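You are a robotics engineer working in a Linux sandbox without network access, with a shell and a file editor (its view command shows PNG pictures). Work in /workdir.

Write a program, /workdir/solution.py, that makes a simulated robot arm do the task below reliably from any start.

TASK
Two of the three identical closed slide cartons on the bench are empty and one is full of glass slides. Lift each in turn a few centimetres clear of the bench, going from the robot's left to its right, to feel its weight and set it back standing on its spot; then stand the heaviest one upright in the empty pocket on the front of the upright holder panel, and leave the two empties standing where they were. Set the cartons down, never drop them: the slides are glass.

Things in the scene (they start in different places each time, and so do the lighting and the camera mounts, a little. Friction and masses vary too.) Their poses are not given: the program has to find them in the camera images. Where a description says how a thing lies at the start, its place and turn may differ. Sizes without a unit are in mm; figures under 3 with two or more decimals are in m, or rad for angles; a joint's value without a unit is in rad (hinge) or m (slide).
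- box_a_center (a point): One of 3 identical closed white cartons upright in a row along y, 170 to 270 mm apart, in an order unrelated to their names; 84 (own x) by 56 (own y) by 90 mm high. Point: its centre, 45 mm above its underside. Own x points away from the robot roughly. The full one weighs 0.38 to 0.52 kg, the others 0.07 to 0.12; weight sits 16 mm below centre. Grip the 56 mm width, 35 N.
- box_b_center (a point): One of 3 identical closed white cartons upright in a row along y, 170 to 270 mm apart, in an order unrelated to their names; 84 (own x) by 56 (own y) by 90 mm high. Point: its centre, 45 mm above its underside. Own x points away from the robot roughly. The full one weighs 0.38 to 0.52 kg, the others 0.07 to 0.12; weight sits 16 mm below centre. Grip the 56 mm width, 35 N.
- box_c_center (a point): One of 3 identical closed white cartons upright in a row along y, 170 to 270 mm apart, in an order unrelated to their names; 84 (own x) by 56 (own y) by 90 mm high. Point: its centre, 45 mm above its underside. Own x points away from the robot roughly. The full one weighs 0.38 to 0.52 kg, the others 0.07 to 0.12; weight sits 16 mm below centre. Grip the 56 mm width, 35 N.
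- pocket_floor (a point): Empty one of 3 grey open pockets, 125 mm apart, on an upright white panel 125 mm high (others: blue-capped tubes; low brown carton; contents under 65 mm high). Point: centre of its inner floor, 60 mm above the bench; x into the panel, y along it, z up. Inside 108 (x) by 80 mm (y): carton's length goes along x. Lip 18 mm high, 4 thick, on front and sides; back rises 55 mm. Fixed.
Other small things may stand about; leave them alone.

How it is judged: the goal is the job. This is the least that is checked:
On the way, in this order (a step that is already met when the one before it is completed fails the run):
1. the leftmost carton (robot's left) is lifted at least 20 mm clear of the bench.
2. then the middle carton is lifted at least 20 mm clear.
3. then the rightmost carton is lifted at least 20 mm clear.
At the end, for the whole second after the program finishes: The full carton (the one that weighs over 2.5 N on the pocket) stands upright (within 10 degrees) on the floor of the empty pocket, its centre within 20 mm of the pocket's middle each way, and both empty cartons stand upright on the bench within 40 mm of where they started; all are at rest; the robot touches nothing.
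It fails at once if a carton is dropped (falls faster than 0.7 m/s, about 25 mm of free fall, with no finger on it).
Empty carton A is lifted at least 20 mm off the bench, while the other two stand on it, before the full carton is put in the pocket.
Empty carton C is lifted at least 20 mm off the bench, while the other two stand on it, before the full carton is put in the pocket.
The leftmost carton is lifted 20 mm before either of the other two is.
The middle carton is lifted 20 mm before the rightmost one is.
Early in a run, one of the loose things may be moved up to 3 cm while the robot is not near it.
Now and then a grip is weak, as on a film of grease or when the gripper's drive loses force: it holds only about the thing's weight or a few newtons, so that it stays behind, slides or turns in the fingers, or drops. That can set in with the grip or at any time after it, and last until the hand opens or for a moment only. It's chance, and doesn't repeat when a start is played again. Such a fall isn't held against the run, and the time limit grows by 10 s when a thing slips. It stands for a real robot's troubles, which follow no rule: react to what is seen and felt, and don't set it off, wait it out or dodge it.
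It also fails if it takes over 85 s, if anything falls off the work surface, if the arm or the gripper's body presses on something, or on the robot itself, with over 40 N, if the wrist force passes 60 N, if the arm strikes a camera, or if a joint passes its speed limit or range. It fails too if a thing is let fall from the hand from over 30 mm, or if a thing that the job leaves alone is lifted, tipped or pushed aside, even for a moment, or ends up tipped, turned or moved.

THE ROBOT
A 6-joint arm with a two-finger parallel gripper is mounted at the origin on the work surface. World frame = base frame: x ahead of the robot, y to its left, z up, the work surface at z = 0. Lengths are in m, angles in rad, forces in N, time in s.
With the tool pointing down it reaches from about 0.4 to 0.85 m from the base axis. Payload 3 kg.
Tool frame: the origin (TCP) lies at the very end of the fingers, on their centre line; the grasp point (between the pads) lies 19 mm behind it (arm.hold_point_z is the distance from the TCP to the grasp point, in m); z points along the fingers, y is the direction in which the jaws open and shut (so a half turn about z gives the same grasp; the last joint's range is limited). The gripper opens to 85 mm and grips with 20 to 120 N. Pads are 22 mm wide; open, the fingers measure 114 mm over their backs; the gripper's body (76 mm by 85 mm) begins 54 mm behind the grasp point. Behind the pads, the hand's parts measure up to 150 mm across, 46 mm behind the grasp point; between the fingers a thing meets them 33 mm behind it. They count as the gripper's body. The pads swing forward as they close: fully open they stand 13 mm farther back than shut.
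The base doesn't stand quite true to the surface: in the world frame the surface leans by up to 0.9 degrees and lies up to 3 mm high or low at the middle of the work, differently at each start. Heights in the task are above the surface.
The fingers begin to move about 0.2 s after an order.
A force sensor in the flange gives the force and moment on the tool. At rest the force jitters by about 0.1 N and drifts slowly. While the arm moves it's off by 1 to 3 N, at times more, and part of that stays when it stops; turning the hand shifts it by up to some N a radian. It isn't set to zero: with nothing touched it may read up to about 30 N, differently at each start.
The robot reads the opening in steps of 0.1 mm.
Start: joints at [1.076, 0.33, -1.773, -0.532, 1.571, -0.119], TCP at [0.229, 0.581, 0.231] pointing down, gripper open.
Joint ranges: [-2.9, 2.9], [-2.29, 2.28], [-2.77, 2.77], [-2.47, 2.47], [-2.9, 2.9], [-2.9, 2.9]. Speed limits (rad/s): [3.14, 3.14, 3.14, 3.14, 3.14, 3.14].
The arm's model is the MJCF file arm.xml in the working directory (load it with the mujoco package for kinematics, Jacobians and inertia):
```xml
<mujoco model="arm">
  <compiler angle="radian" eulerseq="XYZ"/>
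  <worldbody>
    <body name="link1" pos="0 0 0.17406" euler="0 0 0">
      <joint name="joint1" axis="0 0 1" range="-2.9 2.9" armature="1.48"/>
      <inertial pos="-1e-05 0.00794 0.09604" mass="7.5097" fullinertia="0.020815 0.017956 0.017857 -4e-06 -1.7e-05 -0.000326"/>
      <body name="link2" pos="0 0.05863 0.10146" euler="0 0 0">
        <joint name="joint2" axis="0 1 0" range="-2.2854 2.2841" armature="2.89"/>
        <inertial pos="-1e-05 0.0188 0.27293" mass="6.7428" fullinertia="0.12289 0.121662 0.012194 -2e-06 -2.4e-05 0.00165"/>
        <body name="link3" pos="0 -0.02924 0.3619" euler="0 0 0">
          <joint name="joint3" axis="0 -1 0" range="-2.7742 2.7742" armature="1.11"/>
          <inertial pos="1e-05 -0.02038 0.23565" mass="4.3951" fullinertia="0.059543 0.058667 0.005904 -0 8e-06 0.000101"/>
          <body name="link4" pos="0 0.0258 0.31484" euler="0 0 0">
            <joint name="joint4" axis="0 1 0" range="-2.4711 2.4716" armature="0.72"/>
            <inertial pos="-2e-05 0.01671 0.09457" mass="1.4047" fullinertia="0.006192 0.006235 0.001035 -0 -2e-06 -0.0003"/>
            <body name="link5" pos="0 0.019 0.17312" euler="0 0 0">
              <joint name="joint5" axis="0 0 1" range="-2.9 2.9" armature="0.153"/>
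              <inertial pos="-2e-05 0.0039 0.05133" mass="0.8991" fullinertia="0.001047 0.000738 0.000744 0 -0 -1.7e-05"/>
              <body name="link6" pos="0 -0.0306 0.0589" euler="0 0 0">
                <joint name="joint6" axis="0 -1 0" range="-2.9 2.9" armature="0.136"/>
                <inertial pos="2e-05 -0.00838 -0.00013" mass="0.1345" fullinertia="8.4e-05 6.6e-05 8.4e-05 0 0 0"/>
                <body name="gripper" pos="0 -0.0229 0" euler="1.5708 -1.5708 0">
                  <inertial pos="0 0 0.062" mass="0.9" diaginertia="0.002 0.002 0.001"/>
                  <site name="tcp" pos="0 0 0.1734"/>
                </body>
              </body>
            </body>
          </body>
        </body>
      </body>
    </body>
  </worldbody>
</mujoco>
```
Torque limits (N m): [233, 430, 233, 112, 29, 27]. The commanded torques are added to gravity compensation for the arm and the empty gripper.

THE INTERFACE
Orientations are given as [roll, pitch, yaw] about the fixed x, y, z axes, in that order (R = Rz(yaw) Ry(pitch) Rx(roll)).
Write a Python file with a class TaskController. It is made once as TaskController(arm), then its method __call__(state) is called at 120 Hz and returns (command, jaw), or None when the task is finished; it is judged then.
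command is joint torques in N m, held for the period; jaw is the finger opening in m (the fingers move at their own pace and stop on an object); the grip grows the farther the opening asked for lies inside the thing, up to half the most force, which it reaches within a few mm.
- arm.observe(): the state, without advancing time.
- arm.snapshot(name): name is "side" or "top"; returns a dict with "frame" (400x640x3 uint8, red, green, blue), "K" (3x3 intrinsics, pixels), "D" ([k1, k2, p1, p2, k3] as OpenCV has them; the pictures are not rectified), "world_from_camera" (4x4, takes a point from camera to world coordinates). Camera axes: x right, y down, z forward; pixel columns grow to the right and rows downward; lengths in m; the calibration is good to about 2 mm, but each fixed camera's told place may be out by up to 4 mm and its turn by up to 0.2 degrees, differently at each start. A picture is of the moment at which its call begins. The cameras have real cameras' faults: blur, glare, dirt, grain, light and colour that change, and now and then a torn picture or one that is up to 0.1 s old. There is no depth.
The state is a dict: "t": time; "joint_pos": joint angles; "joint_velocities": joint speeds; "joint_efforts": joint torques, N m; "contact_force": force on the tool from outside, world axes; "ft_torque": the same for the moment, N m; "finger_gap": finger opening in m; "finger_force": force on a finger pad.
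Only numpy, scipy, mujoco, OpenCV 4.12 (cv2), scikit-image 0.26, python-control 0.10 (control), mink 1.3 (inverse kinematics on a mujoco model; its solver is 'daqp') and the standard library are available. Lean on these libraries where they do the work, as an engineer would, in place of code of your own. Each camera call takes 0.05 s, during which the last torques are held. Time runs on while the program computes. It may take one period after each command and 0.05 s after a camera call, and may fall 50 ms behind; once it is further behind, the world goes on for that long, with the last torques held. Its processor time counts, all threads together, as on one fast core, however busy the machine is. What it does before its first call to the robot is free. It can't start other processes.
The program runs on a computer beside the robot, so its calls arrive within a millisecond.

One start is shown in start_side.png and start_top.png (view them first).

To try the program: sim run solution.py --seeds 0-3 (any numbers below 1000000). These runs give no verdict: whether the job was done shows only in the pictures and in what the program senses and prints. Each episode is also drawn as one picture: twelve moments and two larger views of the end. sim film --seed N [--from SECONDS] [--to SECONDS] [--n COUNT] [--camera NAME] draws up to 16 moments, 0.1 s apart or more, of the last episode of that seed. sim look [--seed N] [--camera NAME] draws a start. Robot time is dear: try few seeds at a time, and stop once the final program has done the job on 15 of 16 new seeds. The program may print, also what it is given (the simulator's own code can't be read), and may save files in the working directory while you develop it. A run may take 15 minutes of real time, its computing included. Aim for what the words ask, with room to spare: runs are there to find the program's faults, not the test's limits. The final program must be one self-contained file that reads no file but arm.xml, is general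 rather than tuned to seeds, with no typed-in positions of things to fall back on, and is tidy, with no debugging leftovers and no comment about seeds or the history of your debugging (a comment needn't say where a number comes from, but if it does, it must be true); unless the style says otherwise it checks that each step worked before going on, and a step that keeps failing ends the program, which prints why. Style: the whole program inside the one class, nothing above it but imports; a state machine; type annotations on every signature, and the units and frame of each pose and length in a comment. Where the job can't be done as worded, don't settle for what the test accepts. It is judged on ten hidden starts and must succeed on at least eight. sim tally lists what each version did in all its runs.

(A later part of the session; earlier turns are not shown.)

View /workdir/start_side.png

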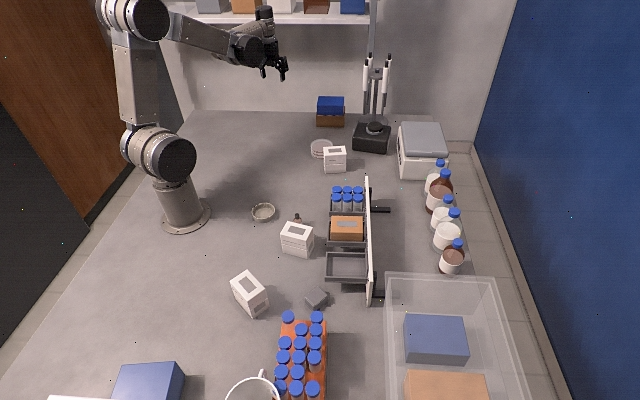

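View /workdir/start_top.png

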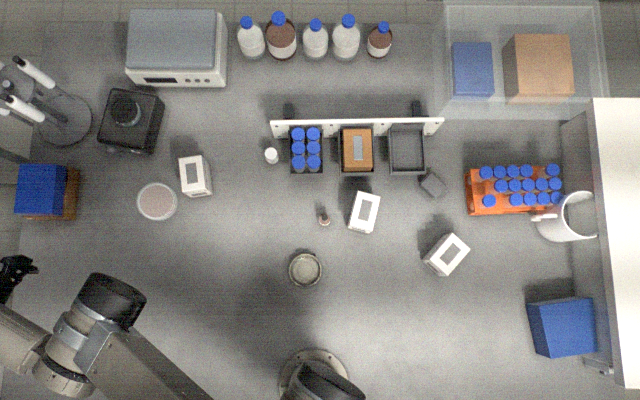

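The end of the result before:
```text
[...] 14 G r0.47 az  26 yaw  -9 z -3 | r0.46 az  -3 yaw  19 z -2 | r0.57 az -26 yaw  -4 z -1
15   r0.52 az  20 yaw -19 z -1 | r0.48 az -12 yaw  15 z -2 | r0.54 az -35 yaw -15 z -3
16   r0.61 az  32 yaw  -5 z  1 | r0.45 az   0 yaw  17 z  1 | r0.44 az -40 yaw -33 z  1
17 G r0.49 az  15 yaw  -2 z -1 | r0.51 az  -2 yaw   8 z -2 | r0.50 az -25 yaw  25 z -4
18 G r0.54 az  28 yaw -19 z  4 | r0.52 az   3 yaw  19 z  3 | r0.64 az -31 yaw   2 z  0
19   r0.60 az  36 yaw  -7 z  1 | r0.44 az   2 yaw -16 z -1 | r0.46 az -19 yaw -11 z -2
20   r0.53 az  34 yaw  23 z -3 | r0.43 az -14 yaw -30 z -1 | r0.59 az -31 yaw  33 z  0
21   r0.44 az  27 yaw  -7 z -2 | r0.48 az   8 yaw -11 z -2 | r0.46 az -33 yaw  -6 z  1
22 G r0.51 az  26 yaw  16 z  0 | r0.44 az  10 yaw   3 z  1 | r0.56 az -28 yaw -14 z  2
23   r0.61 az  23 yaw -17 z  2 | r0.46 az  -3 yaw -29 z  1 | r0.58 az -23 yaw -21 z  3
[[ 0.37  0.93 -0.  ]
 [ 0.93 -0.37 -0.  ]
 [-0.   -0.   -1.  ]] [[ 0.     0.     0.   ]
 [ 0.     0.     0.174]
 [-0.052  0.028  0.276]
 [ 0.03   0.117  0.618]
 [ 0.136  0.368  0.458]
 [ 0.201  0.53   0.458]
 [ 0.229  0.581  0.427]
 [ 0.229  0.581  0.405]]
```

```bash
cd /workdir; cat > p_head.py <<'E'
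import itertools
from collections import deque
from types import SimpleNamespace
from typing import Any, Callable, Generator, Optional, Sequence

import cv2
import mink
import mujoco
import numpy as np
from scipy.spatial.transform import Rotation
from skimage.feature import peak_local_max


class TaskController:
    """Weighs three cartons from left to right and stands the heaviest in the empty pocket.

    A state machine: each `_state_*` method is a generator that yields once per control period
    and returns the name of the next state.

    A "pose" is [x, y, z, yaw] in m and rad, in the world frame. A thing's pose is that of the
    middle of its underside; the hand's pose is that of the grasp point between the pads. The
    holder's own frame lies on the bench under the middle pocket, with x into the panel.
    """

    # The scene
    CARTON = np.array([0.084, 0.056, 0.090])  # m, along the carton's own x, y, z
    LABEL = (0.046, 0.025)  # m, grey label on the lid, along the carton's own x, y
    PANEL_TOP = (0.010, 0.420)  # m, top edge of the panel, along the holder's x, y
    PANEL_CENTRE = (0.063, 0.0, 0.125)  # m, holder frame: middle of that edge
    POCKET_RIM = (0.116, 0.088)  # m, outside of a pocket, along the holder's x, y
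    POCKET_PITCH = 0.125  # m, along the holder's y
    POCKET_FLOOR = 0.060  # m above the bench
    POCKET_LIP = 0.018  # m above the pocket's floor
    CONTENTS_TOP = 0.118  # m above the bench: tube caps and brown carton, roughly

    # Vision
    CAMERAS = ("top", "side")
    SEARCH_AREA = ((0.25, 0.85), (-0.58, 0.58))  # m, world x and y ranges
    MAP_STEP = 0.0025  # m (world x and y) per pixel in plan views of that area
    MIN_MATCH = 0.5  # least outline match that counts as a sighting

    # Handling
    UP = np.array([0.0, 0.0, 1.0, 0.0])  # change of a pose per m of world z
    LEAN = np.radians(13)  # rad about the jaws' axis: carries the wrist over tall glassware
    GRIP_HEIGHT = 0.072  # m, grasp point above the carton's underside
    HOVER_HEIGHT = 0.225  # m, world z of the grasp point between jobs
    LIFT = 0.036  # m, world z: rise for weighing
    OPEN = 0.085  # m, finger opening along the tool's y
    GRIP_FORCE = 35.0  # N
    MAX_TRIES = 4  # per step

    # Servo
    DT = 1 / 120  # s
    BANDWIDTH = 28.0  # rad/s

    def __init__(self, arm: Any) -> None:
        cv2.setNumThreads(1)
        self.arm = arm
        self.model = mujoco.MjModel.from_xml_path("arm.xml")
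        self.model.opt.gravity[:] = 0  # the robot adds gravity compensation itself
        self.data = mujoco.MjData(self.model)
        self.reference = mink.Configuration(self.model)
        self.tcp_task = mink.FrameTask("tcp", "site", position_cost=1.0, orientation_cost=0.3)
        self.state = arm.observe()
        self.reference.update(np.array(self.state["joint_pos"]))
        self.reference_speed = np.zeros(6)  # rad/s
        self.error_sum = np.zeros(6)  # rad s
        self.goal = self._hand_pose()  # pose ordered for the hand
        self.lean = 0.0  # rad about the jaws' axis, as ordered
        self.jaw = self.OPEN  # m, opening ordered, along the tool's y
        self.forces: deque = deque(maxlen=60)  # N, world axes: the latest wrist readings
        self.cartons: list[SimpleNamespace] = []  # sightings, from left to right
        self.pocket: Optional[SimpleNamespace] = None
        self.weights: list[float] = []  # N, from left to right
        self.index = 0  # the carton being handled
        self.grasp = self.goal.copy()  # hand pose at which that carton was gripped
        self.tare = np.zeros(3)  # N, world axes: wrist reading with an empty hand
        self.jaw_checks: list[tuple[np.ndarray, float]] = []  # world x, y axis; error in m
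        self.tries: dict[tuple[int, str], int] = {}
        self.machine = self._run_states()

    def __call__(self, state: dict) -> Optional[tuple[np.ndarray, float]]:
        self.state = state
        self.forces.append(np.array(state["contact_force"]))
        try:
            next(self.machine)
        except StopIteration:
            return None
        return self._servo(), self.jaw
E
cat > p_sm.py <<'E'

    # ------------------------------------------------------------------ states

    def _run_states(self) -> Generator:
        """Run state after state, until the job is done or given up."""
        name = "survey"
        while name not in ("done", "failed"):
            self.name = name
            name = yield from getattr(self, "_state_" + name)()

    def _state_survey(self) -> Generator:
        views = yield from self._look(5)
        self.pocket = yield from self._find_pocket(views)
        cartons = yield from self._find_cartons(views)
        self.cartons = sorted(cartons[:3], key=lambda c: -c.pose[1])
        return "pick"

    def _state_pick(self) -> Generator:
        c = self.cartons[self.index]
        yield from self._move(self._above(c.pose))
        views = yield from self._look(3)
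        s = yield from self._see_carton(views, c.pose*[1,1,0,1], .039)
        print('hover', c.fits, s and s.fits)
        self.grasp = c.pose + self.GRIP_HEIGHT * self.UP
        yield from self._move(self.grasp, 0.15)
        yield from self._pause(0.5)
        self.tare = self._force(30)
        self.jaw = 0.054
        yield from self._pause(1.5)
        yield from self._move(self.grasp + self.LIFT * self.UP, 0.04)
        yield from self._pause(0.6)
        w = self.tare[2] - self._force(30)[2]
        print('w', w, self.state['finger_gap'], self.state['finger_force'])
        views = yield from self._look(3)
        spot = self.grasp
        final = len(self.weights) == 3
        if final:
            spot = self.pocket.pose + (self.POCKET_FLOOR + self.GRIP_HEIGHT) * self.UP
            yield from self._move(self._above(self.goal))
            yield from self._move(self._above(spot))
        yield from self._move(spot + 0.01 * self.UP, 0.05)
        yield from self._pause(0.2)
        f = self._force(12)
        hit = yield from self._move(spot - 0.012 * self.UP, 0.012, lambda: self._force(3)[2] - f[2] > w + 4)
        print('down', hit, self._hand_pose() - spot)
        yield from self._pause(0.4)
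        self.jaw = self.OPEN
        yield from self._pause(1.0)
        yield from self._move(self._above(self.goal))
        views = yield from self._look(3)
        s = yield from self._see_carton(views, spot*[1,1,0,1]+final*.06*self.UP, .039)
        print('after', spot, s and s.fits)
        if final:
            return "done"
        self.weights.append(w)
        self.index = self.index + 1 if len(self.weights) < 3 else int(np.argmax(self.weights))
        return "pick"
E
cat > p_mot.py <<'E'

    # ------------------------------------------------------------------ motion

    def _servo(self) -> np.ndarray:
        """Joint torques (N m) that make the hand follow the ordered pose."""
        turn = Rotation.from_euler("xyz", [np.pi, self.lean, self.goal[3]]).as_matrix()
        tcp = self.goal[:3] + self.arm.hold_point_z * turn[:, 2]  # m, world frame
        self.tcp_task.set_target(
            mink.SE3.from_rotation_and_translation(mink.SO3.from_matrix(turn), tcp))
        speed = mink.solve_ik(self.reference, [self.tcp_task], self.DT, "daqp", damping=1e-6)
        speed = np.clip(speed, -2.2, 2.2)
        acceleration = np.clip((speed - self.reference_speed) / self.DT, -12, 12)
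        error = self.reference.q - self.state["joint_pos"]
        self.reference.integrate_inplace(speed, self.DT)
        self.reference_speed = speed
        self.error_sum = np.clip(self.error_sum + error * self.DT, -0.002, 0.002)
        self.data.qpos[:] = self.state["joint_pos"]
        self.data.qvel[:] = speed
        self.data.qacc[:] = (acceleration + self.BANDWIDTH ** 2 * (error + 5 * self.error_sum)
                             + 1.6 * self.BANDWIDTH * (speed - self.state["joint_velocities"]))
        mujoco.mj_inverse(self.model, self.data)
        return self.data.qfrc_inverse.copy()

    def _hand_pose(self) -> np.ndarray:
        """The hand's pose as the joints measure it."""
        self.data.qpos[:] = self.state["joint_pos"]
        mujoco.mj_kinematics(self.model, self.data)
        tcp = self.data.site("tcp")
        turn = tcp.xmat.reshape(3, 3)
        return np.append(tcp.xpos - self.arm.hold_point_z * turn[:, 2],
                         np.arctan2(turn[1, 0], turn[0, 0]))

    def _above(self, pose: np.ndarray) -> np.ndarray:
        """The hand pose that hovers over a pose."""
        return pose + (self.HOVER_HEIGHT - pose[2]) * self.UP

    def _force(self, count: int) -> np.ndarray:
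        """Mean of the latest `count` wrist readings (N, world axes)."""
        return np.mean(list(self.forces)[-count:], axis=0)

    def _pause(self, seconds: float) -> Generator:
        """Hold still."""
        for _ in range(round(seconds / self.DT)):
            yield

    def _move(self, target: np.ndarray, speed: float = 0.25,
              stop: Optional[Callable[[], bool]] = None) -> Generator:
        """Go straight to a pose at a mean `speed` (m/s); returns True if `stop` cut it short."""
        start, lean = self.goal, self.lean
        span = target - start
        distance = np.linalg.norm(span[:3])  # m, world frame
        seconds = max(distance / speed, abs(span[3]) / 0.8, np.sqrt(3 * distance), 0.15)
        for s in np.linspace(0, 1, round(seconds / self.DT) + 1)[1:]:
            if stop and stop():
                return True
            blend = s ** 3 * (10 - 15 * s + 6 * s ** 2)
            self.goal = start + blend * span
            self.lean = lean + blend * (self.LEAN - lean)
            yield
        return False

    def _look(self, count: int, cameras: Sequence[str] = CAMERAS) -> Generator:
        """Settle, then take `count` (3 or more) snapshots per camera; returns views by name."""
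        yield from self._pause(0.15)
        views = {}
        for name in cameras:
            shots = []
            for _ in range(count):
                shots.append(self.arm.snapshot(name))
                self.state = self.arm.observe()
                yield from self._pause(3 * self.DT)
            views[name] = self._make_view(shots)
            yield from self._pause(3 * self.DT)
        return views
E
cat > p_dev.py <<'E'


import pickle, os
Base = TaskController
np.set_printoptions(precision=4, suppress=True, linewidth=200)
class TaskController(Base):
    def __init__(s, arm):
        super().__init__(arm); s.L=[]; s.V=[]; s.nm=''
        for n in dir(s):
            if n.startswith('_state_'):
                def w(f=getattr(s,n),n=n):
                    s.nm=n[7:]; return f()
                setattr(s,n,w)
    def _make_view(s, shots):
        s.V.append((s.state['t'],s.nm,s.index,s.goal.copy(),s.grasp.copy(),shots)); return Base._make_view(shots)
    def __call__(s, st):
        r=super().__call__(st)
        s.L.append((dict(st),s.goal.copy(),s._hand_pose(),s.jaw,s.nm,None if r is None else r[0]))
        if r is None:
            n=f'logs/{os.getpid()}.pkl'; pickle.dump((s.L,s.V),open(n,'wb')); print('log',n)
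        return r
E
cat > plot.py <<'E'
import pickle,sys,numpy as np,cv2
L,V=pickle.load(open(sys.argv[1],'rb'))
if len(sys.argv)>2: L=[l for l in L if float(sys.argv[2])<l[0]['t']<float(sys.argv[3])]
t=np.array([l[0]['t'] for l in L]);g=lambda k:np.array([l[0][k] for l in L])
G=np.array([l[1] for l in L]);H=np.array([l[2] for l in L])
P=[('z',H[:,2:3]),('err mm',(H-G)[:,:3]*1e3),('F',g('contact_force')-g('contact_force')[0]),('T',g('ft_torque')-g('ft_torque')[0]),('gap',np.c_[g('finger_gap'),[l[3] for l in L]]*1e3),('ff',g('finger_force')[:,None])]
W,h=1800,220;im=np.full((h*len(P),W,3),255,np.uint8);X=lambda u:60+(u-t[0])/(t[-1]-t[0])*(W-70)
for i,(n,a) in enumerate(P):
    lo,hi=a.min(),a.max()+1e-9;Y=lambda v:i*h+h-15-(v-lo)/(hi-lo)*(h-30)
    for v in np.linspace(lo,hi,5): cv2.line(im,(60,int(Y(v))),(W,int(Y(v))),(220,)*3);cv2.putText(im,'%.3g'%v,(0,int(Y(v))),0,.4,(0,0,0))
    for u in range(int(t[0])+1,int(t[-1])+1): cv2.line(im,(int(X(u)),i*h),(int(X(u)),i*h+h),(235,)*3);cv2.putText(im,str(u),(int(X(u)),i*h+h-2),0,.35,(0,0,0))
    for k in range(a.shape[1]): cv2.polylines(im,[np.c_[X(t),Y(a[:,k])].astype(np.int32)],False,[(0,0,255),(0,160,0),(255,0,0)][k])
    cv2.putText(im,n,(70,i*h+25),0,.6,(0,0,0))
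cv2.imwrite('m0.png',im);print('max dt',np.sort(np.diff(t))[-3:])
E
mkdir -p logs; cat p_head.py p_sm.py p_mot.py p_vis.py p_dev.py > dev.py; time sim run dev.py --seeds 9-10
```

```text
seed 9: ran (54.02 s, 0.28 s of it while the program computed)
  peaks (forces smoothed over 0.04 s; joint_speed as a share of its limit): {'wrist_N': 13.45, 'joint_speed': 0.68}
  printed:
    hover {'side': (array([ 0.3995,  0.2565,  0.    , -0.3694]), np.float64(0.7186549156960912))} {'side': (array([ 0.4   ,  0.256 ,  0.    , -0.3694]), np.float64(0.719136918652102))}
    w 1.105884481425722 0.055105 63.15222144126892
    down True [-0.0015 -0.0015 -0.0014  0.0007]
    after [ 0.3995  0.2565  0.072  -0.3694] {'side': (array([ 0.3985,  0.255 ,  0.    , -0.3594]), np.float64(0.7230166952371078))}
    hover {'side': (array([0.488 , 0.045 , 0.    , 0.3991]), np.float64(0.745739893828259))} {'side': (array([0.488 , 0.045 , 0.    , 0.3991]), np.float64(0.7456842777442936))}
    w 5.172620245282829 0.055105 63.44731092453003
    down True [-0.0021  0.0001 -0.0013 -0.0013]
    after [0.488  0.045  0.072  0.3991] {'side': (array([0.487 , 0.0475, 0.    , 0.4486]), np.float64(0.741240995379518))}
    hover {'side': (array([ 0.39  , -0.3265,  0.    , -0.3495]), np.float64(0.7067083945646466))} {'side': (array([ 0.377 , -0.307 ,  0.    , -0.3297]), np.float64(0.6974704376275052))}
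    w 1.3612001350314227 0.055414 62.831071615219116
    down True [-0.0011  0.0017 -0.0013  0.0025]
    after [ 0.39   -0.3265  0.072  -0.3495] {'side': (array([ 0.372 , -0.316 ,  0.    , -0.3991]), np.float64(0.7280397801819316))}
    hover {'side': (array([0.488 , 0.045 , 0.    , 0.3991]), np.float64(0.745739893828259))} {'side': (array([0.487 , 0.0475, 0.    , 0.4486]), np.float64(0.7419720105163866))}
    w 5.523060235326648 0.055105 63.59576225280762
    down True [-0.002  -0.     -0.0022  0.002 ]
    after [ 0.653  -0.079   0.132   0.0353] {'side': (array([ 0.6515, -0.079 ,  0.06  ,  0.0353]), np.float64(0.7912712744147105))}
    log logs/30718.pkl
seed 10: ran (52.28 s, 0.18 s of it while the program computed)
  peaks (forces smoothed over 0.04 s; joint_speed as a share of its limit): {'wrist_N': 14.52, 'joint_speed': 0.54}
  printed:
    hover {'top': (array([ 0.5555,  0.2965,  0.    , -0.0891]), np.float64(0.675924580162381)), 'side': (array([ 0.552 ,  0.3085,  0.    , -0.0396]), np.float64(0.7416820509482682))} {'side': (array([ 0.5529,  0.3096,  0.    , -0.0621]), np.float64(0.7310341255995528))}
    w 2.303134036591512 0.055105 61.95301651954651
    down True [-0.0019 -0.0008 -0.0013  0.0022]
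    after [ 0.5534  0.2971  0.077  -0.0621] {'side': (array([ 0.5519,  0.3091,  0.    , -0.0522]), np.float64(0.7316352355252604))}
    hover {'top': (array([ 0.4545, -0.062 ,  0.    , -0.1599]), np.float64(0.8062547337780127)), 'side': (array([ 0.4505, -0.0525,  0.    , -0.15  ]), np.float64(0.6973782745803554))} {'side': (array([ 0.4505, -0.0534,  0.    , -0.1359]), np.float64(0.7310542684283527))}
    w 5.022795493155577 0.055105 61.781312227249146
    down True [-0.002   0.0011 -0.0013 -0.0009]
    after [ 0.453  -0.0604  0.0763 -0.1557] {'side': (array([ 0.45  , -0.0519,  0.    , -0.1458]), np.float64(0.7228456098084113))}
    hover {'top': (array([ 0.525 , -0.2365,  0.    , -0.1995]), np.float64(0.7531885881731631)), 'side': (array([ 0.5255, -0.2295,  0.    , -0.1698]), np.float64(0.7278723172881656))} {'side': (array([ 0.5256, -0.2298,  0.    , -0.1753]), np.float64(0.745851051026569))}
    w 2.0008993595815507 0.055105 61.08296871185303
    down True [-0.0019  0.0005 -0.0013 -0.0027]
    after [ 0.5251 -0.2343  0.0751 -0.1852] {'side': (array([ 0.5251, -0.2283,  0.    , -0.1654]), np.float64(0.7413595080404252))}
    hover {'top': (array([ 0.4545, -0.062 ,  0.    , -0.1599]), np.float64(0.8062547337780127)), 'side': (array([ 0.4505, -0.0525,  0.    , -0.15  ]), np.float64(0.6973782745803554))} {'side': (array([ 0.45  , -0.0519,  0.    , -0.1458]), np.float64(0.7184492794119752))}
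    w 4.521362949282095 0.055105 61.701897382736206
    down True [-0.0021 -0.0001 -0.001   0.002 ]
    after [ 0.5987  0.0335  0.1351 -0.0669] {'side': (array([ 0.5972,  0.04  ,  0.06  , -0.057 ]), np.float64(0.7844644151357322))}
    log logs/30717.pkl
seed 9 drawn, picture: /workdir/pics/film_26_9.png
seed 10 drawn, picture: /workdir/pics/film_26_10.png
2 run

real	1m31.234s
user	0m0.035s
sys	0m0.003s
```

```bash
cd /workdir; python plot.py logs/30717.pkl; sim tally; cat > views.py <<'E'
import pickle,sys,numpy as np,cv2
ims=[]
for f in sys.argv[1:]:
  L,V=pickle.load(open(f,'rb'))
  for t,n,i,g,gr,sh in V:
    s=sh[0]
    if s['D'][0]==0 or n=='survey': continue
    p=s['K']@np.linalg.inv(s['world_from_camera'])[:3]@[g[0],g[1],.1,1];p=p[:2]/p[2]
    a=cv2.getRectSubPix(np.median([x['frame'] for x in sh],0).astype(np.uint8),(90,100),tuple(p))
    a=cv2.resize(a,None,fx=3,fy=3,interpolation=cv2.INTER_CUBIC)[:,:,::-1].copy();cv2.putText(a,'%.1f %s'%(t,n),(3,15),0,.5,(0,255,255));ims.append(a)
while len(ims)%6: ims.append(ims[0]*0)
cv2.imwrite('m1.png',np.vstack([np.hstack(ims[i:i+6]) for i in range(0,len(ims),6)]))
E
python views.py logs/30718.pkl logs/30717.pkl
```

View /workdir/m0.png

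View /workdir/m1.png

View /workdir/pics/film_26_9.png

```text
max dt [0.0584 0.0584 0.0584]
version 1, grab.py: 4 runs, on seeds 0-3; peak wrist force 0 N, highest fall 0 mm, largest shift of a thing to be left alone 0 mm
version 2, grab.py: 20 runs, on seeds 4-23; peak wrist force 0 N, highest fall 0 mm, largest shift of a thing to be left alone 0 mm
version 3, dev.py: 2 runs, on seeds 9-10; peak wrist force 14 N, highest fall 0 mm, largest shift of a thing to be left alone 0 mm
The program as it stands hasn't run.
```

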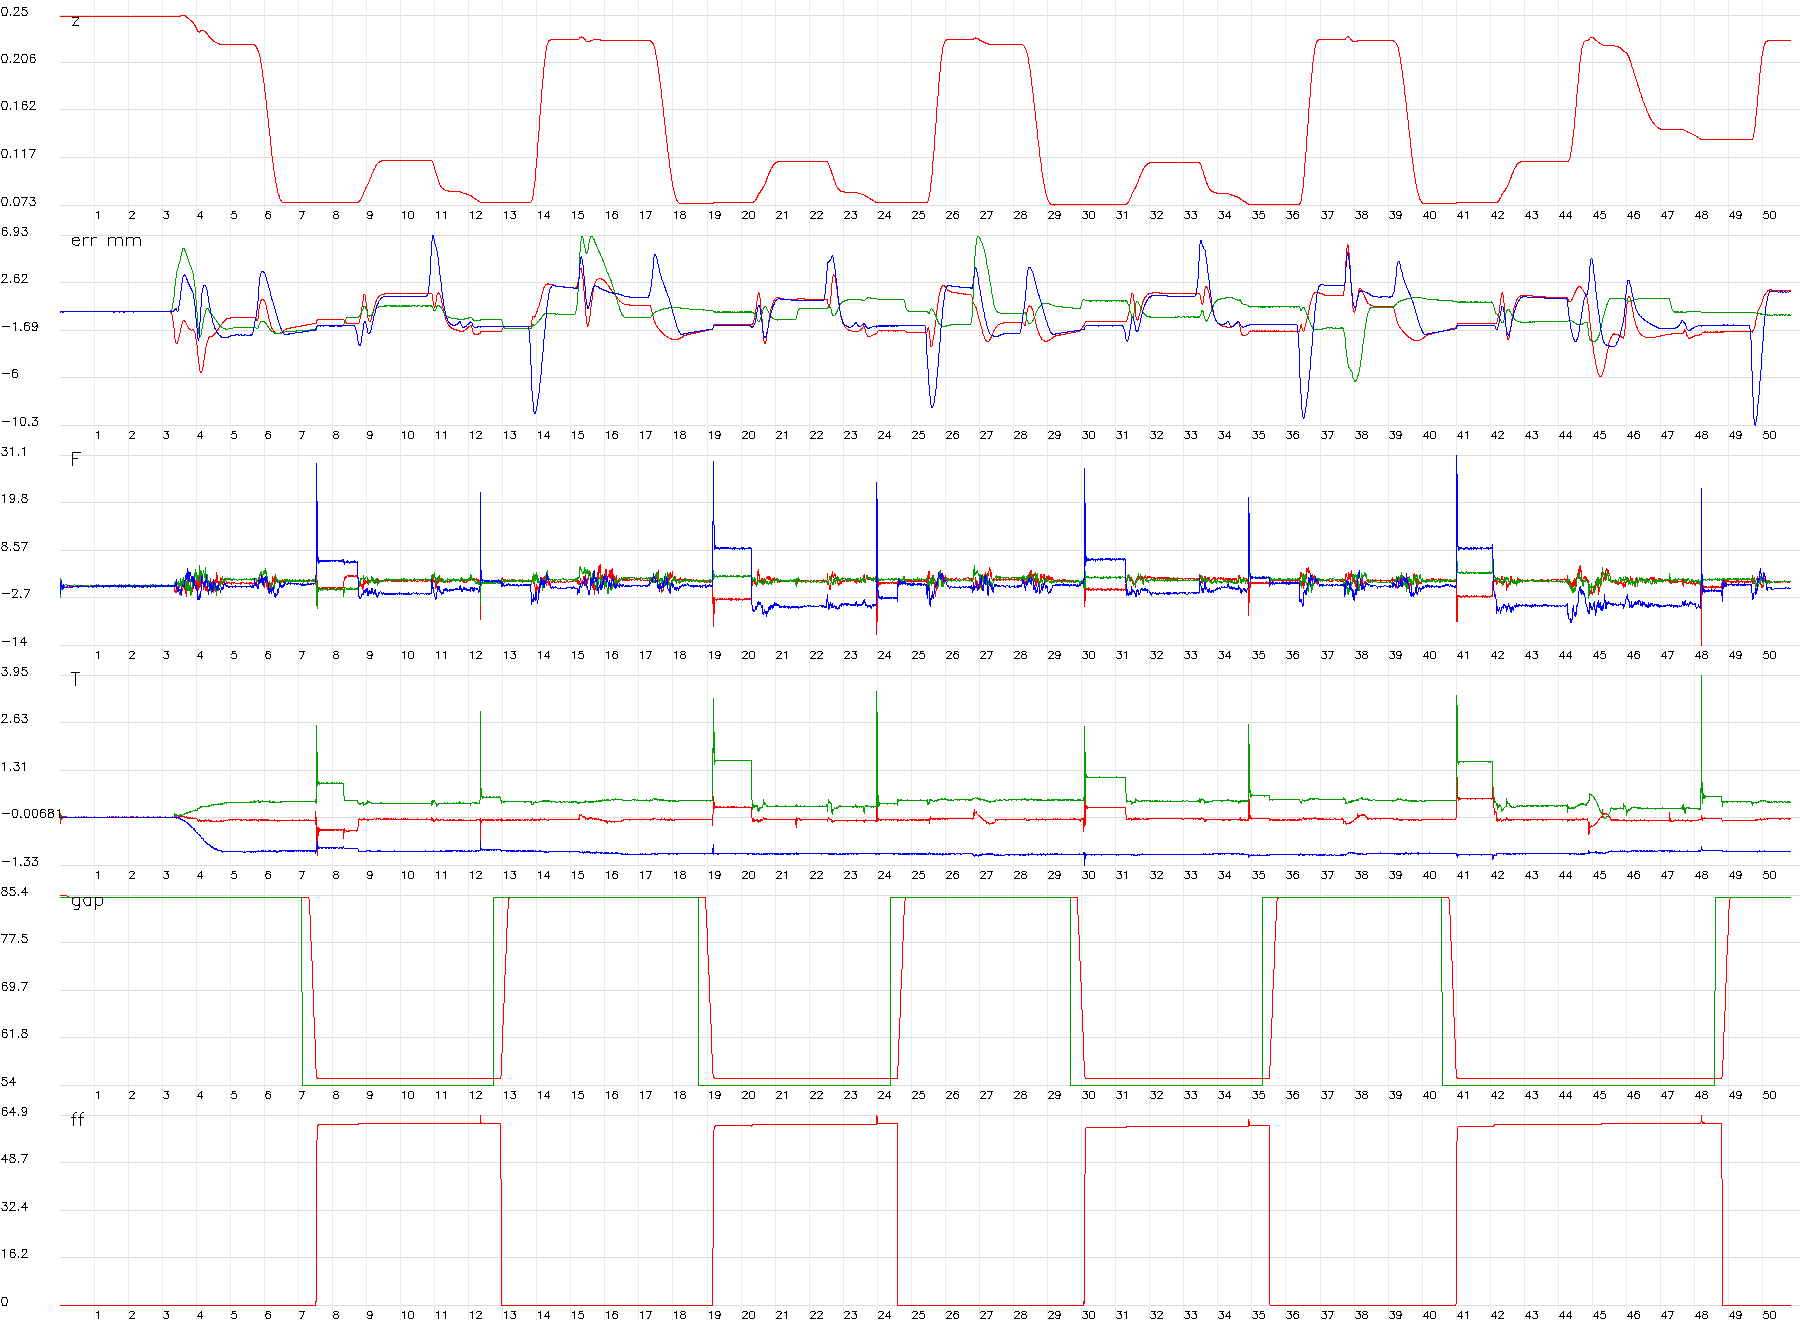

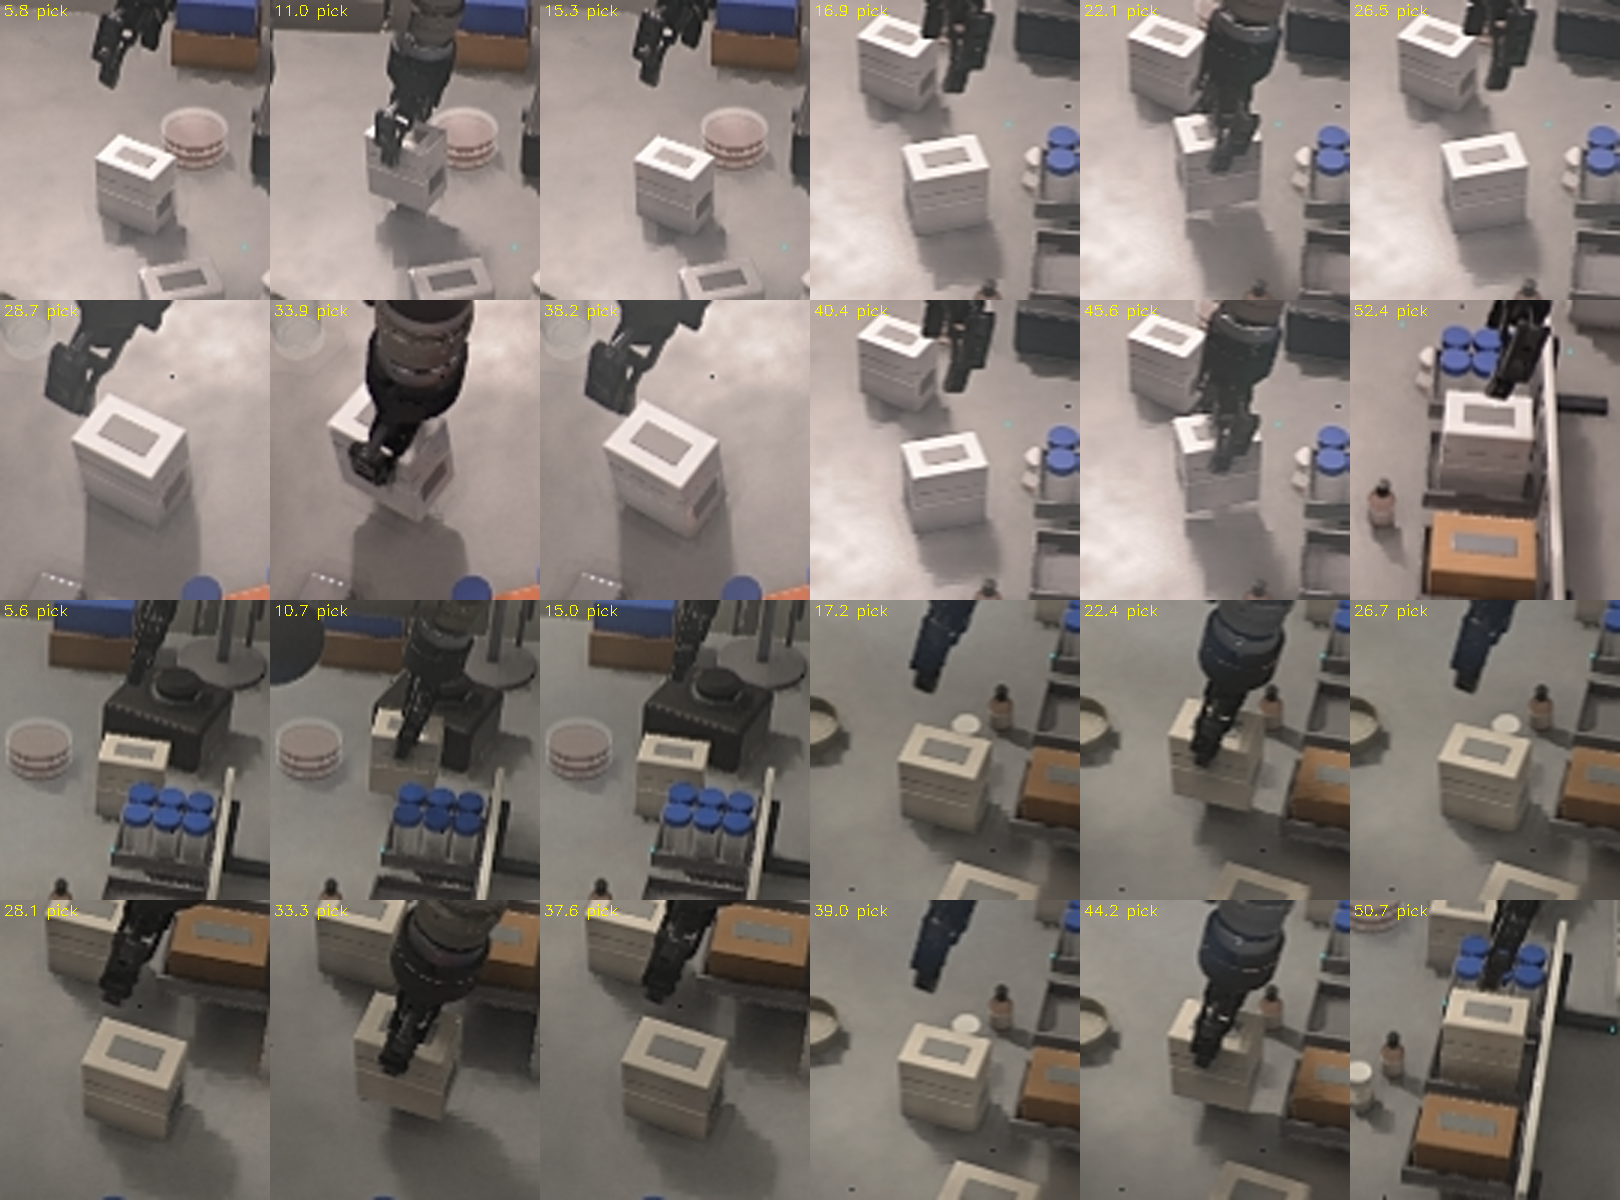

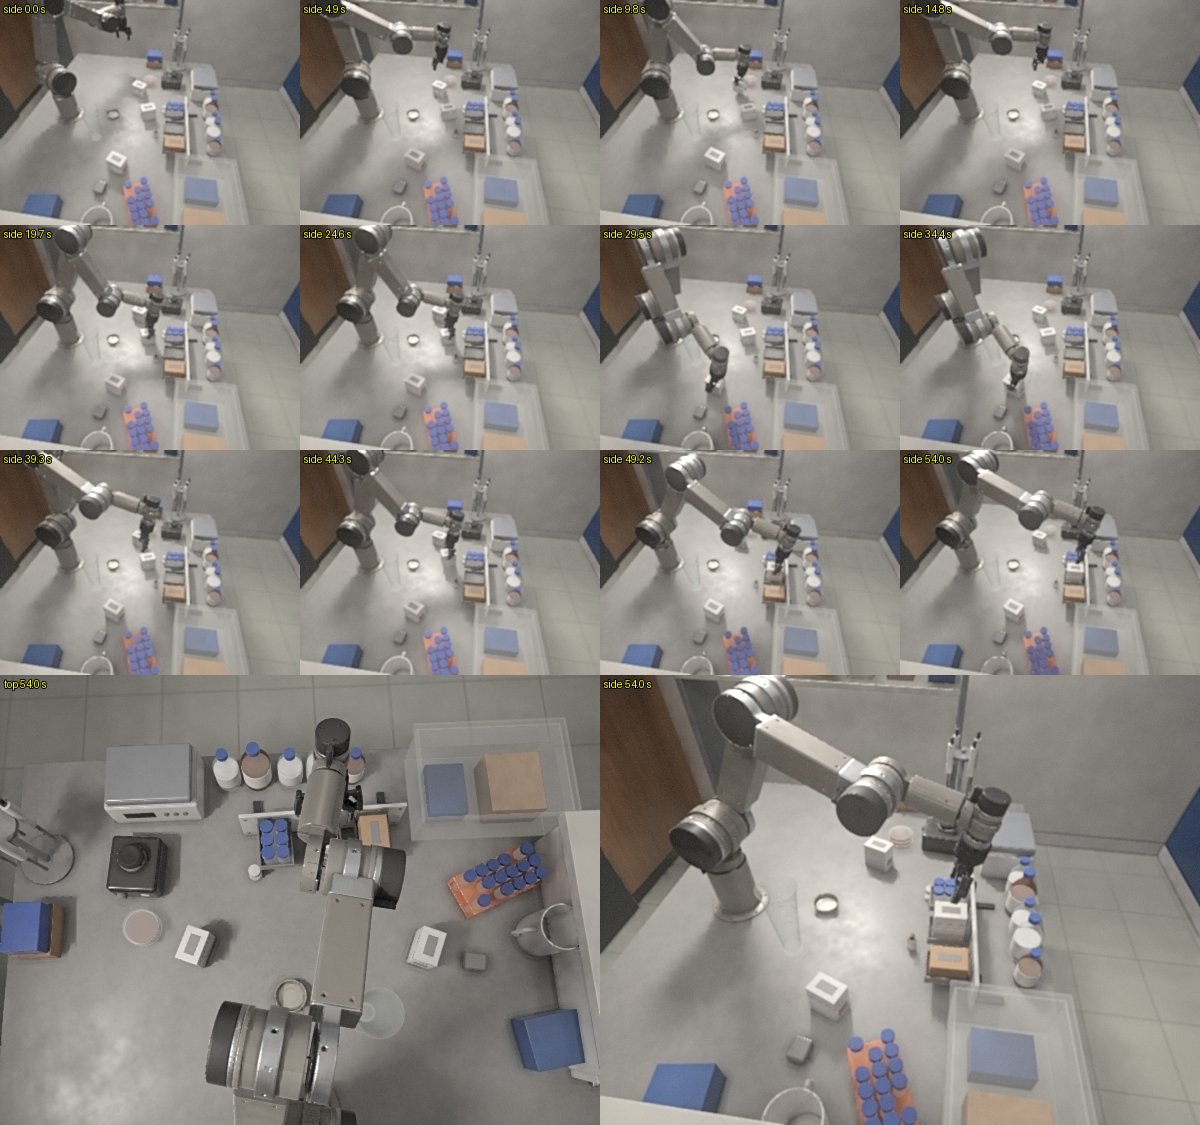

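```bash
cd /workdir; cat > an.py <<'E'
import pickle,sys
exec(open('p_head.py').read()+open('p_vis.py').read())
np.set_printoptions(precision=2,suppress=True,linewidth=220)
c=TaskController.__new__(TaskController)
m=mujoco.MjModel.from_xml_path('arm.xml');m.opt.gravity[:]=0;d=mujoco.MjData(m)
for f in ('logs/30718.pkl','logs/30717.pkl'):
    L,V=pickle.load(open(f,'rb'));L=L[:-1];g=lambda k:np.array([l[0][k] for l in L])
    t,q,qd,F,ff=g('t'),g('joint_pos'),g('joint_velocities'),g('contact_force'),g('finger_force');tau=np.array([l[5] for l in L])
    qdd=np.gradient(qd,t,axis=0);I=[]
    for a,b,e in zip(q,qd,qdd): d.qpos[:]=a;d.qvel[:]=b;d.qacc[:]=e;mujoco.mj_inverse(m,d);I.append(d.qfrc_inverse.copy())
    I=np.array(I)
    for j in range(6):
        o=[]
        for lag in range(4):
            k=np.where(abs(qd[:,j])>.02)[0];A=np.c_[np.sign(qd[k,j]),qd[k,j],k*0+1,I[k,j]];x=np.linalg.lstsq(A,tau[k-lag,j],rcond=None)[0];o.append(((A@x-tau[k-lag,j]).std(),lag,x))
        print(j,min(o))
    for k in np.where((ff[:-1]>0)&(ff[1:]==0))[0]:
        p=k-100+np.argmax(F[k-100:k,2]);print('w release',F[k+40:k+70,2].mean()-F[p-25:p-5,2].mean(),F[p-3:p+8,2]-F[p-5,2])
    k=np.argmax(ff>0);print(g('finger_gap')[k-3:k+10]*1e3,ff[k-3:k+10])
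    S=[v for v in V if v[5][0]['D'][0]!=0][1:]
    for i in range(0,len(S),3):
        v0,v1=c._make_view(S[i][5]),c._make_view(S[i+1][5]); gs=S[i+1][4]*[1,1,0,1]
        gen=c._fit(v0,c._carton_outline(v0,gs),gs,(.03,.03))
        try:
            while 1: next(gen)
        except StopIteration as e: p=e.value[0]
        o=c._carton_outline(v1,p);o=o[(abs(o[:,0])>.024)|(o[:,2]<.01)];o[:,6]=0
        sh=np.arange(-.006,.007,.002)
        for v in (v0,v1): print(np.array([c._match(v,o,p+np.array(list(itertools.product(sh,[0],[h],[-.04,0,.04])))).max() for h in np.arange(-.008,.05,.004)]))
E
python an.py
```

```text
0 (np.float64(0.32511821745491515), 1, array([15.79,  7.86,  0.01,  1.03]))
1 (np.float64(1.3862485823122919), 1, array([28.36, 14.85, -0.65,  1.  ]))
2 (np.float64(0.8820570084654421), 1, array([15.87,  7.94,  0.5 ,  1.04]))
3 (np.float64(0.5241533344618025), 1, array([ 7.67,  3.36, -0.3 ,  0.97]))
4 (np.float64(0.08430471089760239), 1, array([1.51, 0.9 , 0.01, 0.96]))
5 (np.float64(0.022037945172163894), 1, array([1.32, 0.56, 0.  , 0.99]))
w release 4.097778380653138 [-0.03 -0.06  0.06  0.23  0.06 -0.06 -0.08 -0.06 -0.53 -0.26 -0.1 ]
w release 0.8576736767784876 [-0.14 -0.28 -0.7  20.43 14.62  0.82  0.57  0.16  0.24  0.45  0.53]
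w release 4.493358846906684 [-0.16  0.53 15.02 23.99 14.17  4.72  3.48  1.95  1.16  1.13  1.42]
w release 1.2247178666985228 [ 0.14  0.01  0.03 20.82 15.77  2.15  2.58  3.57  0.58  0.59  0.76]
w release 4.896155900578561 [-0.56 -0.38  9.95 17.39 12.39  9.77  7.73  5.38  3.92  4.97  4.35]
[64.58 63.45 62.21 60.98 59.84 58.61 57.37 56.13 55.52 55.31 55.31 55.21 55.21] [ 0.    0.    0.    0.69  0.12  0.    0.51  0.26 39.06 55.07 58.68 60.49 61.93]
[0.55 0.61 0.68 0.66 0.58 0.49 0.43 0.4  0.33 0.28 0.29 0.33 0.35 0.3  0.35]
[0.32 0.31 0.3  0.29 0.32 0.35 0.36 0.37 0.42 0.43 0.5  0.6  0.59 0.52 0.48]
[0.6  0.65 0.7  0.7  0.61 0.56 0.52 0.47 0.42 0.39 0.39 0.39 0.36 0.35 0.35]
[0.43 0.44 0.44 0.44 0.46 0.45 0.46 0.51 0.55 0.56 0.54 0.6  0.67 0.67 0.6 ]
[0.53 0.6  0.64 0.64 0.57 0.48 0.43 0.4  0.41 0.41 0.4  0.4  0.37 0.34 0.36]
[0.39 0.42 0.43 0.46 0.5  0.54 0.59 0.6  0.55 0.54 0.55 0.52 0.52 0.5  0.48]
[0.6  0.68 0.69 0.68 0.62 0.57 0.54 0.49 0.46 0.42 0.39 0.4  0.37 0.34 0.34]
[0.45 0.44 0.44 0.44 0.44 0.44 0.48 0.53 0.55 0.53 0.54 0.66 0.66 0.6  0.51]
0 (np.float64(0.39886393232511214), 1, array([15.82,  7.87,  0.  ,  1.02]))
1 (np.float64(1.5521371585054795), 1, array([28.9 , 14.27, -0.66,  1.01]))
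2 (np.float64(0.8986901522414973), 1, array([16.  ,  7.38,  0.54,  1.03]))
3 (np.float64(0.5036100779121327), 1, array([ 7.66,  3.38, -0.3 ,  0.97]))
4 (np.float64(0.047379879562645284), 1, array([1.55, 0.71, 0.  , 1.05]))
5 (np.float64(0.006259906710149367), 1, array([1.32, 0.56, 0.  , 0.99]))
w release 0.9629576713028278 [ 0.07  0.71  2.28 23.76 12.31  5.24  5.22  4.99  3.2   2.3   2.74]
w release 5.155946308322584 [ 0.2   0.09  5.49 29.04 21.36  3.51  4.93  5.15  2.34  1.82  1.94]
w release 1.6833641386565024 [ 0.04  0.49 17.69 21.82 14.4   9.22  4.6   4.37  3.74  2.65  2.44]
w release 5.088144754035888 [-0.15 -0.42  9.37 27.9   8.27  7.03  7.68  4.7   3.33  3.98  4.31]
[62.21 60.98 59.84 58.61 57.37 56.13 55.52 55.31 55.21 55.21 55.21 55.11 55.11] [ 0.    0.    0.    1.07  0.15  1.55 37.09 53.48 59.38 59.51 60.52 61.32 61.43]
[0.61 0.65 0.66 0.65 0.58 0.47 0.44 0.44 0.49 0.49 0.44 0.54 0.58 0.53 0.49]
[0.49 0.49 0.51 0.47 0.45 0.46 0.46 0.46 0.51 0.52 0.59 0.7  0.71 0.63 0.57]
[0.57 0.61 0.7  0.7  0.64 0.58 0.54 0.49 0.44 0.38 0.36 0.38 0.41 0.39 0.42]
[0.36 0.37 0.39 0.4  0.41 0.4  0.4  0.41 0.43 0.44 0.57 0.68 0.71 0.66 0.56]
[0.6  0.63 0.69 0.69 0.63 0.57 0.55 0.53 0.5  0.48 0.48 0.48 0.44 0.39 0.4 ]
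[0.41 0.43 0.46 0.45 0.44 0.4  0.4  0.42 0.45 0.46 0.59 0.67 0.67 0.62 0.54]
[0.57 0.63 0.7  0.69 0.63 0.58 0.54 0.48 0.43 0.36 0.36 0.38 0.41 0.38 0.41]
[0.35 0.39 0.4  0.41 0.4  0.4  0.42 0.43 0.45 0.53 0.66 0.72 0.7  0.58 0.5 ]
```

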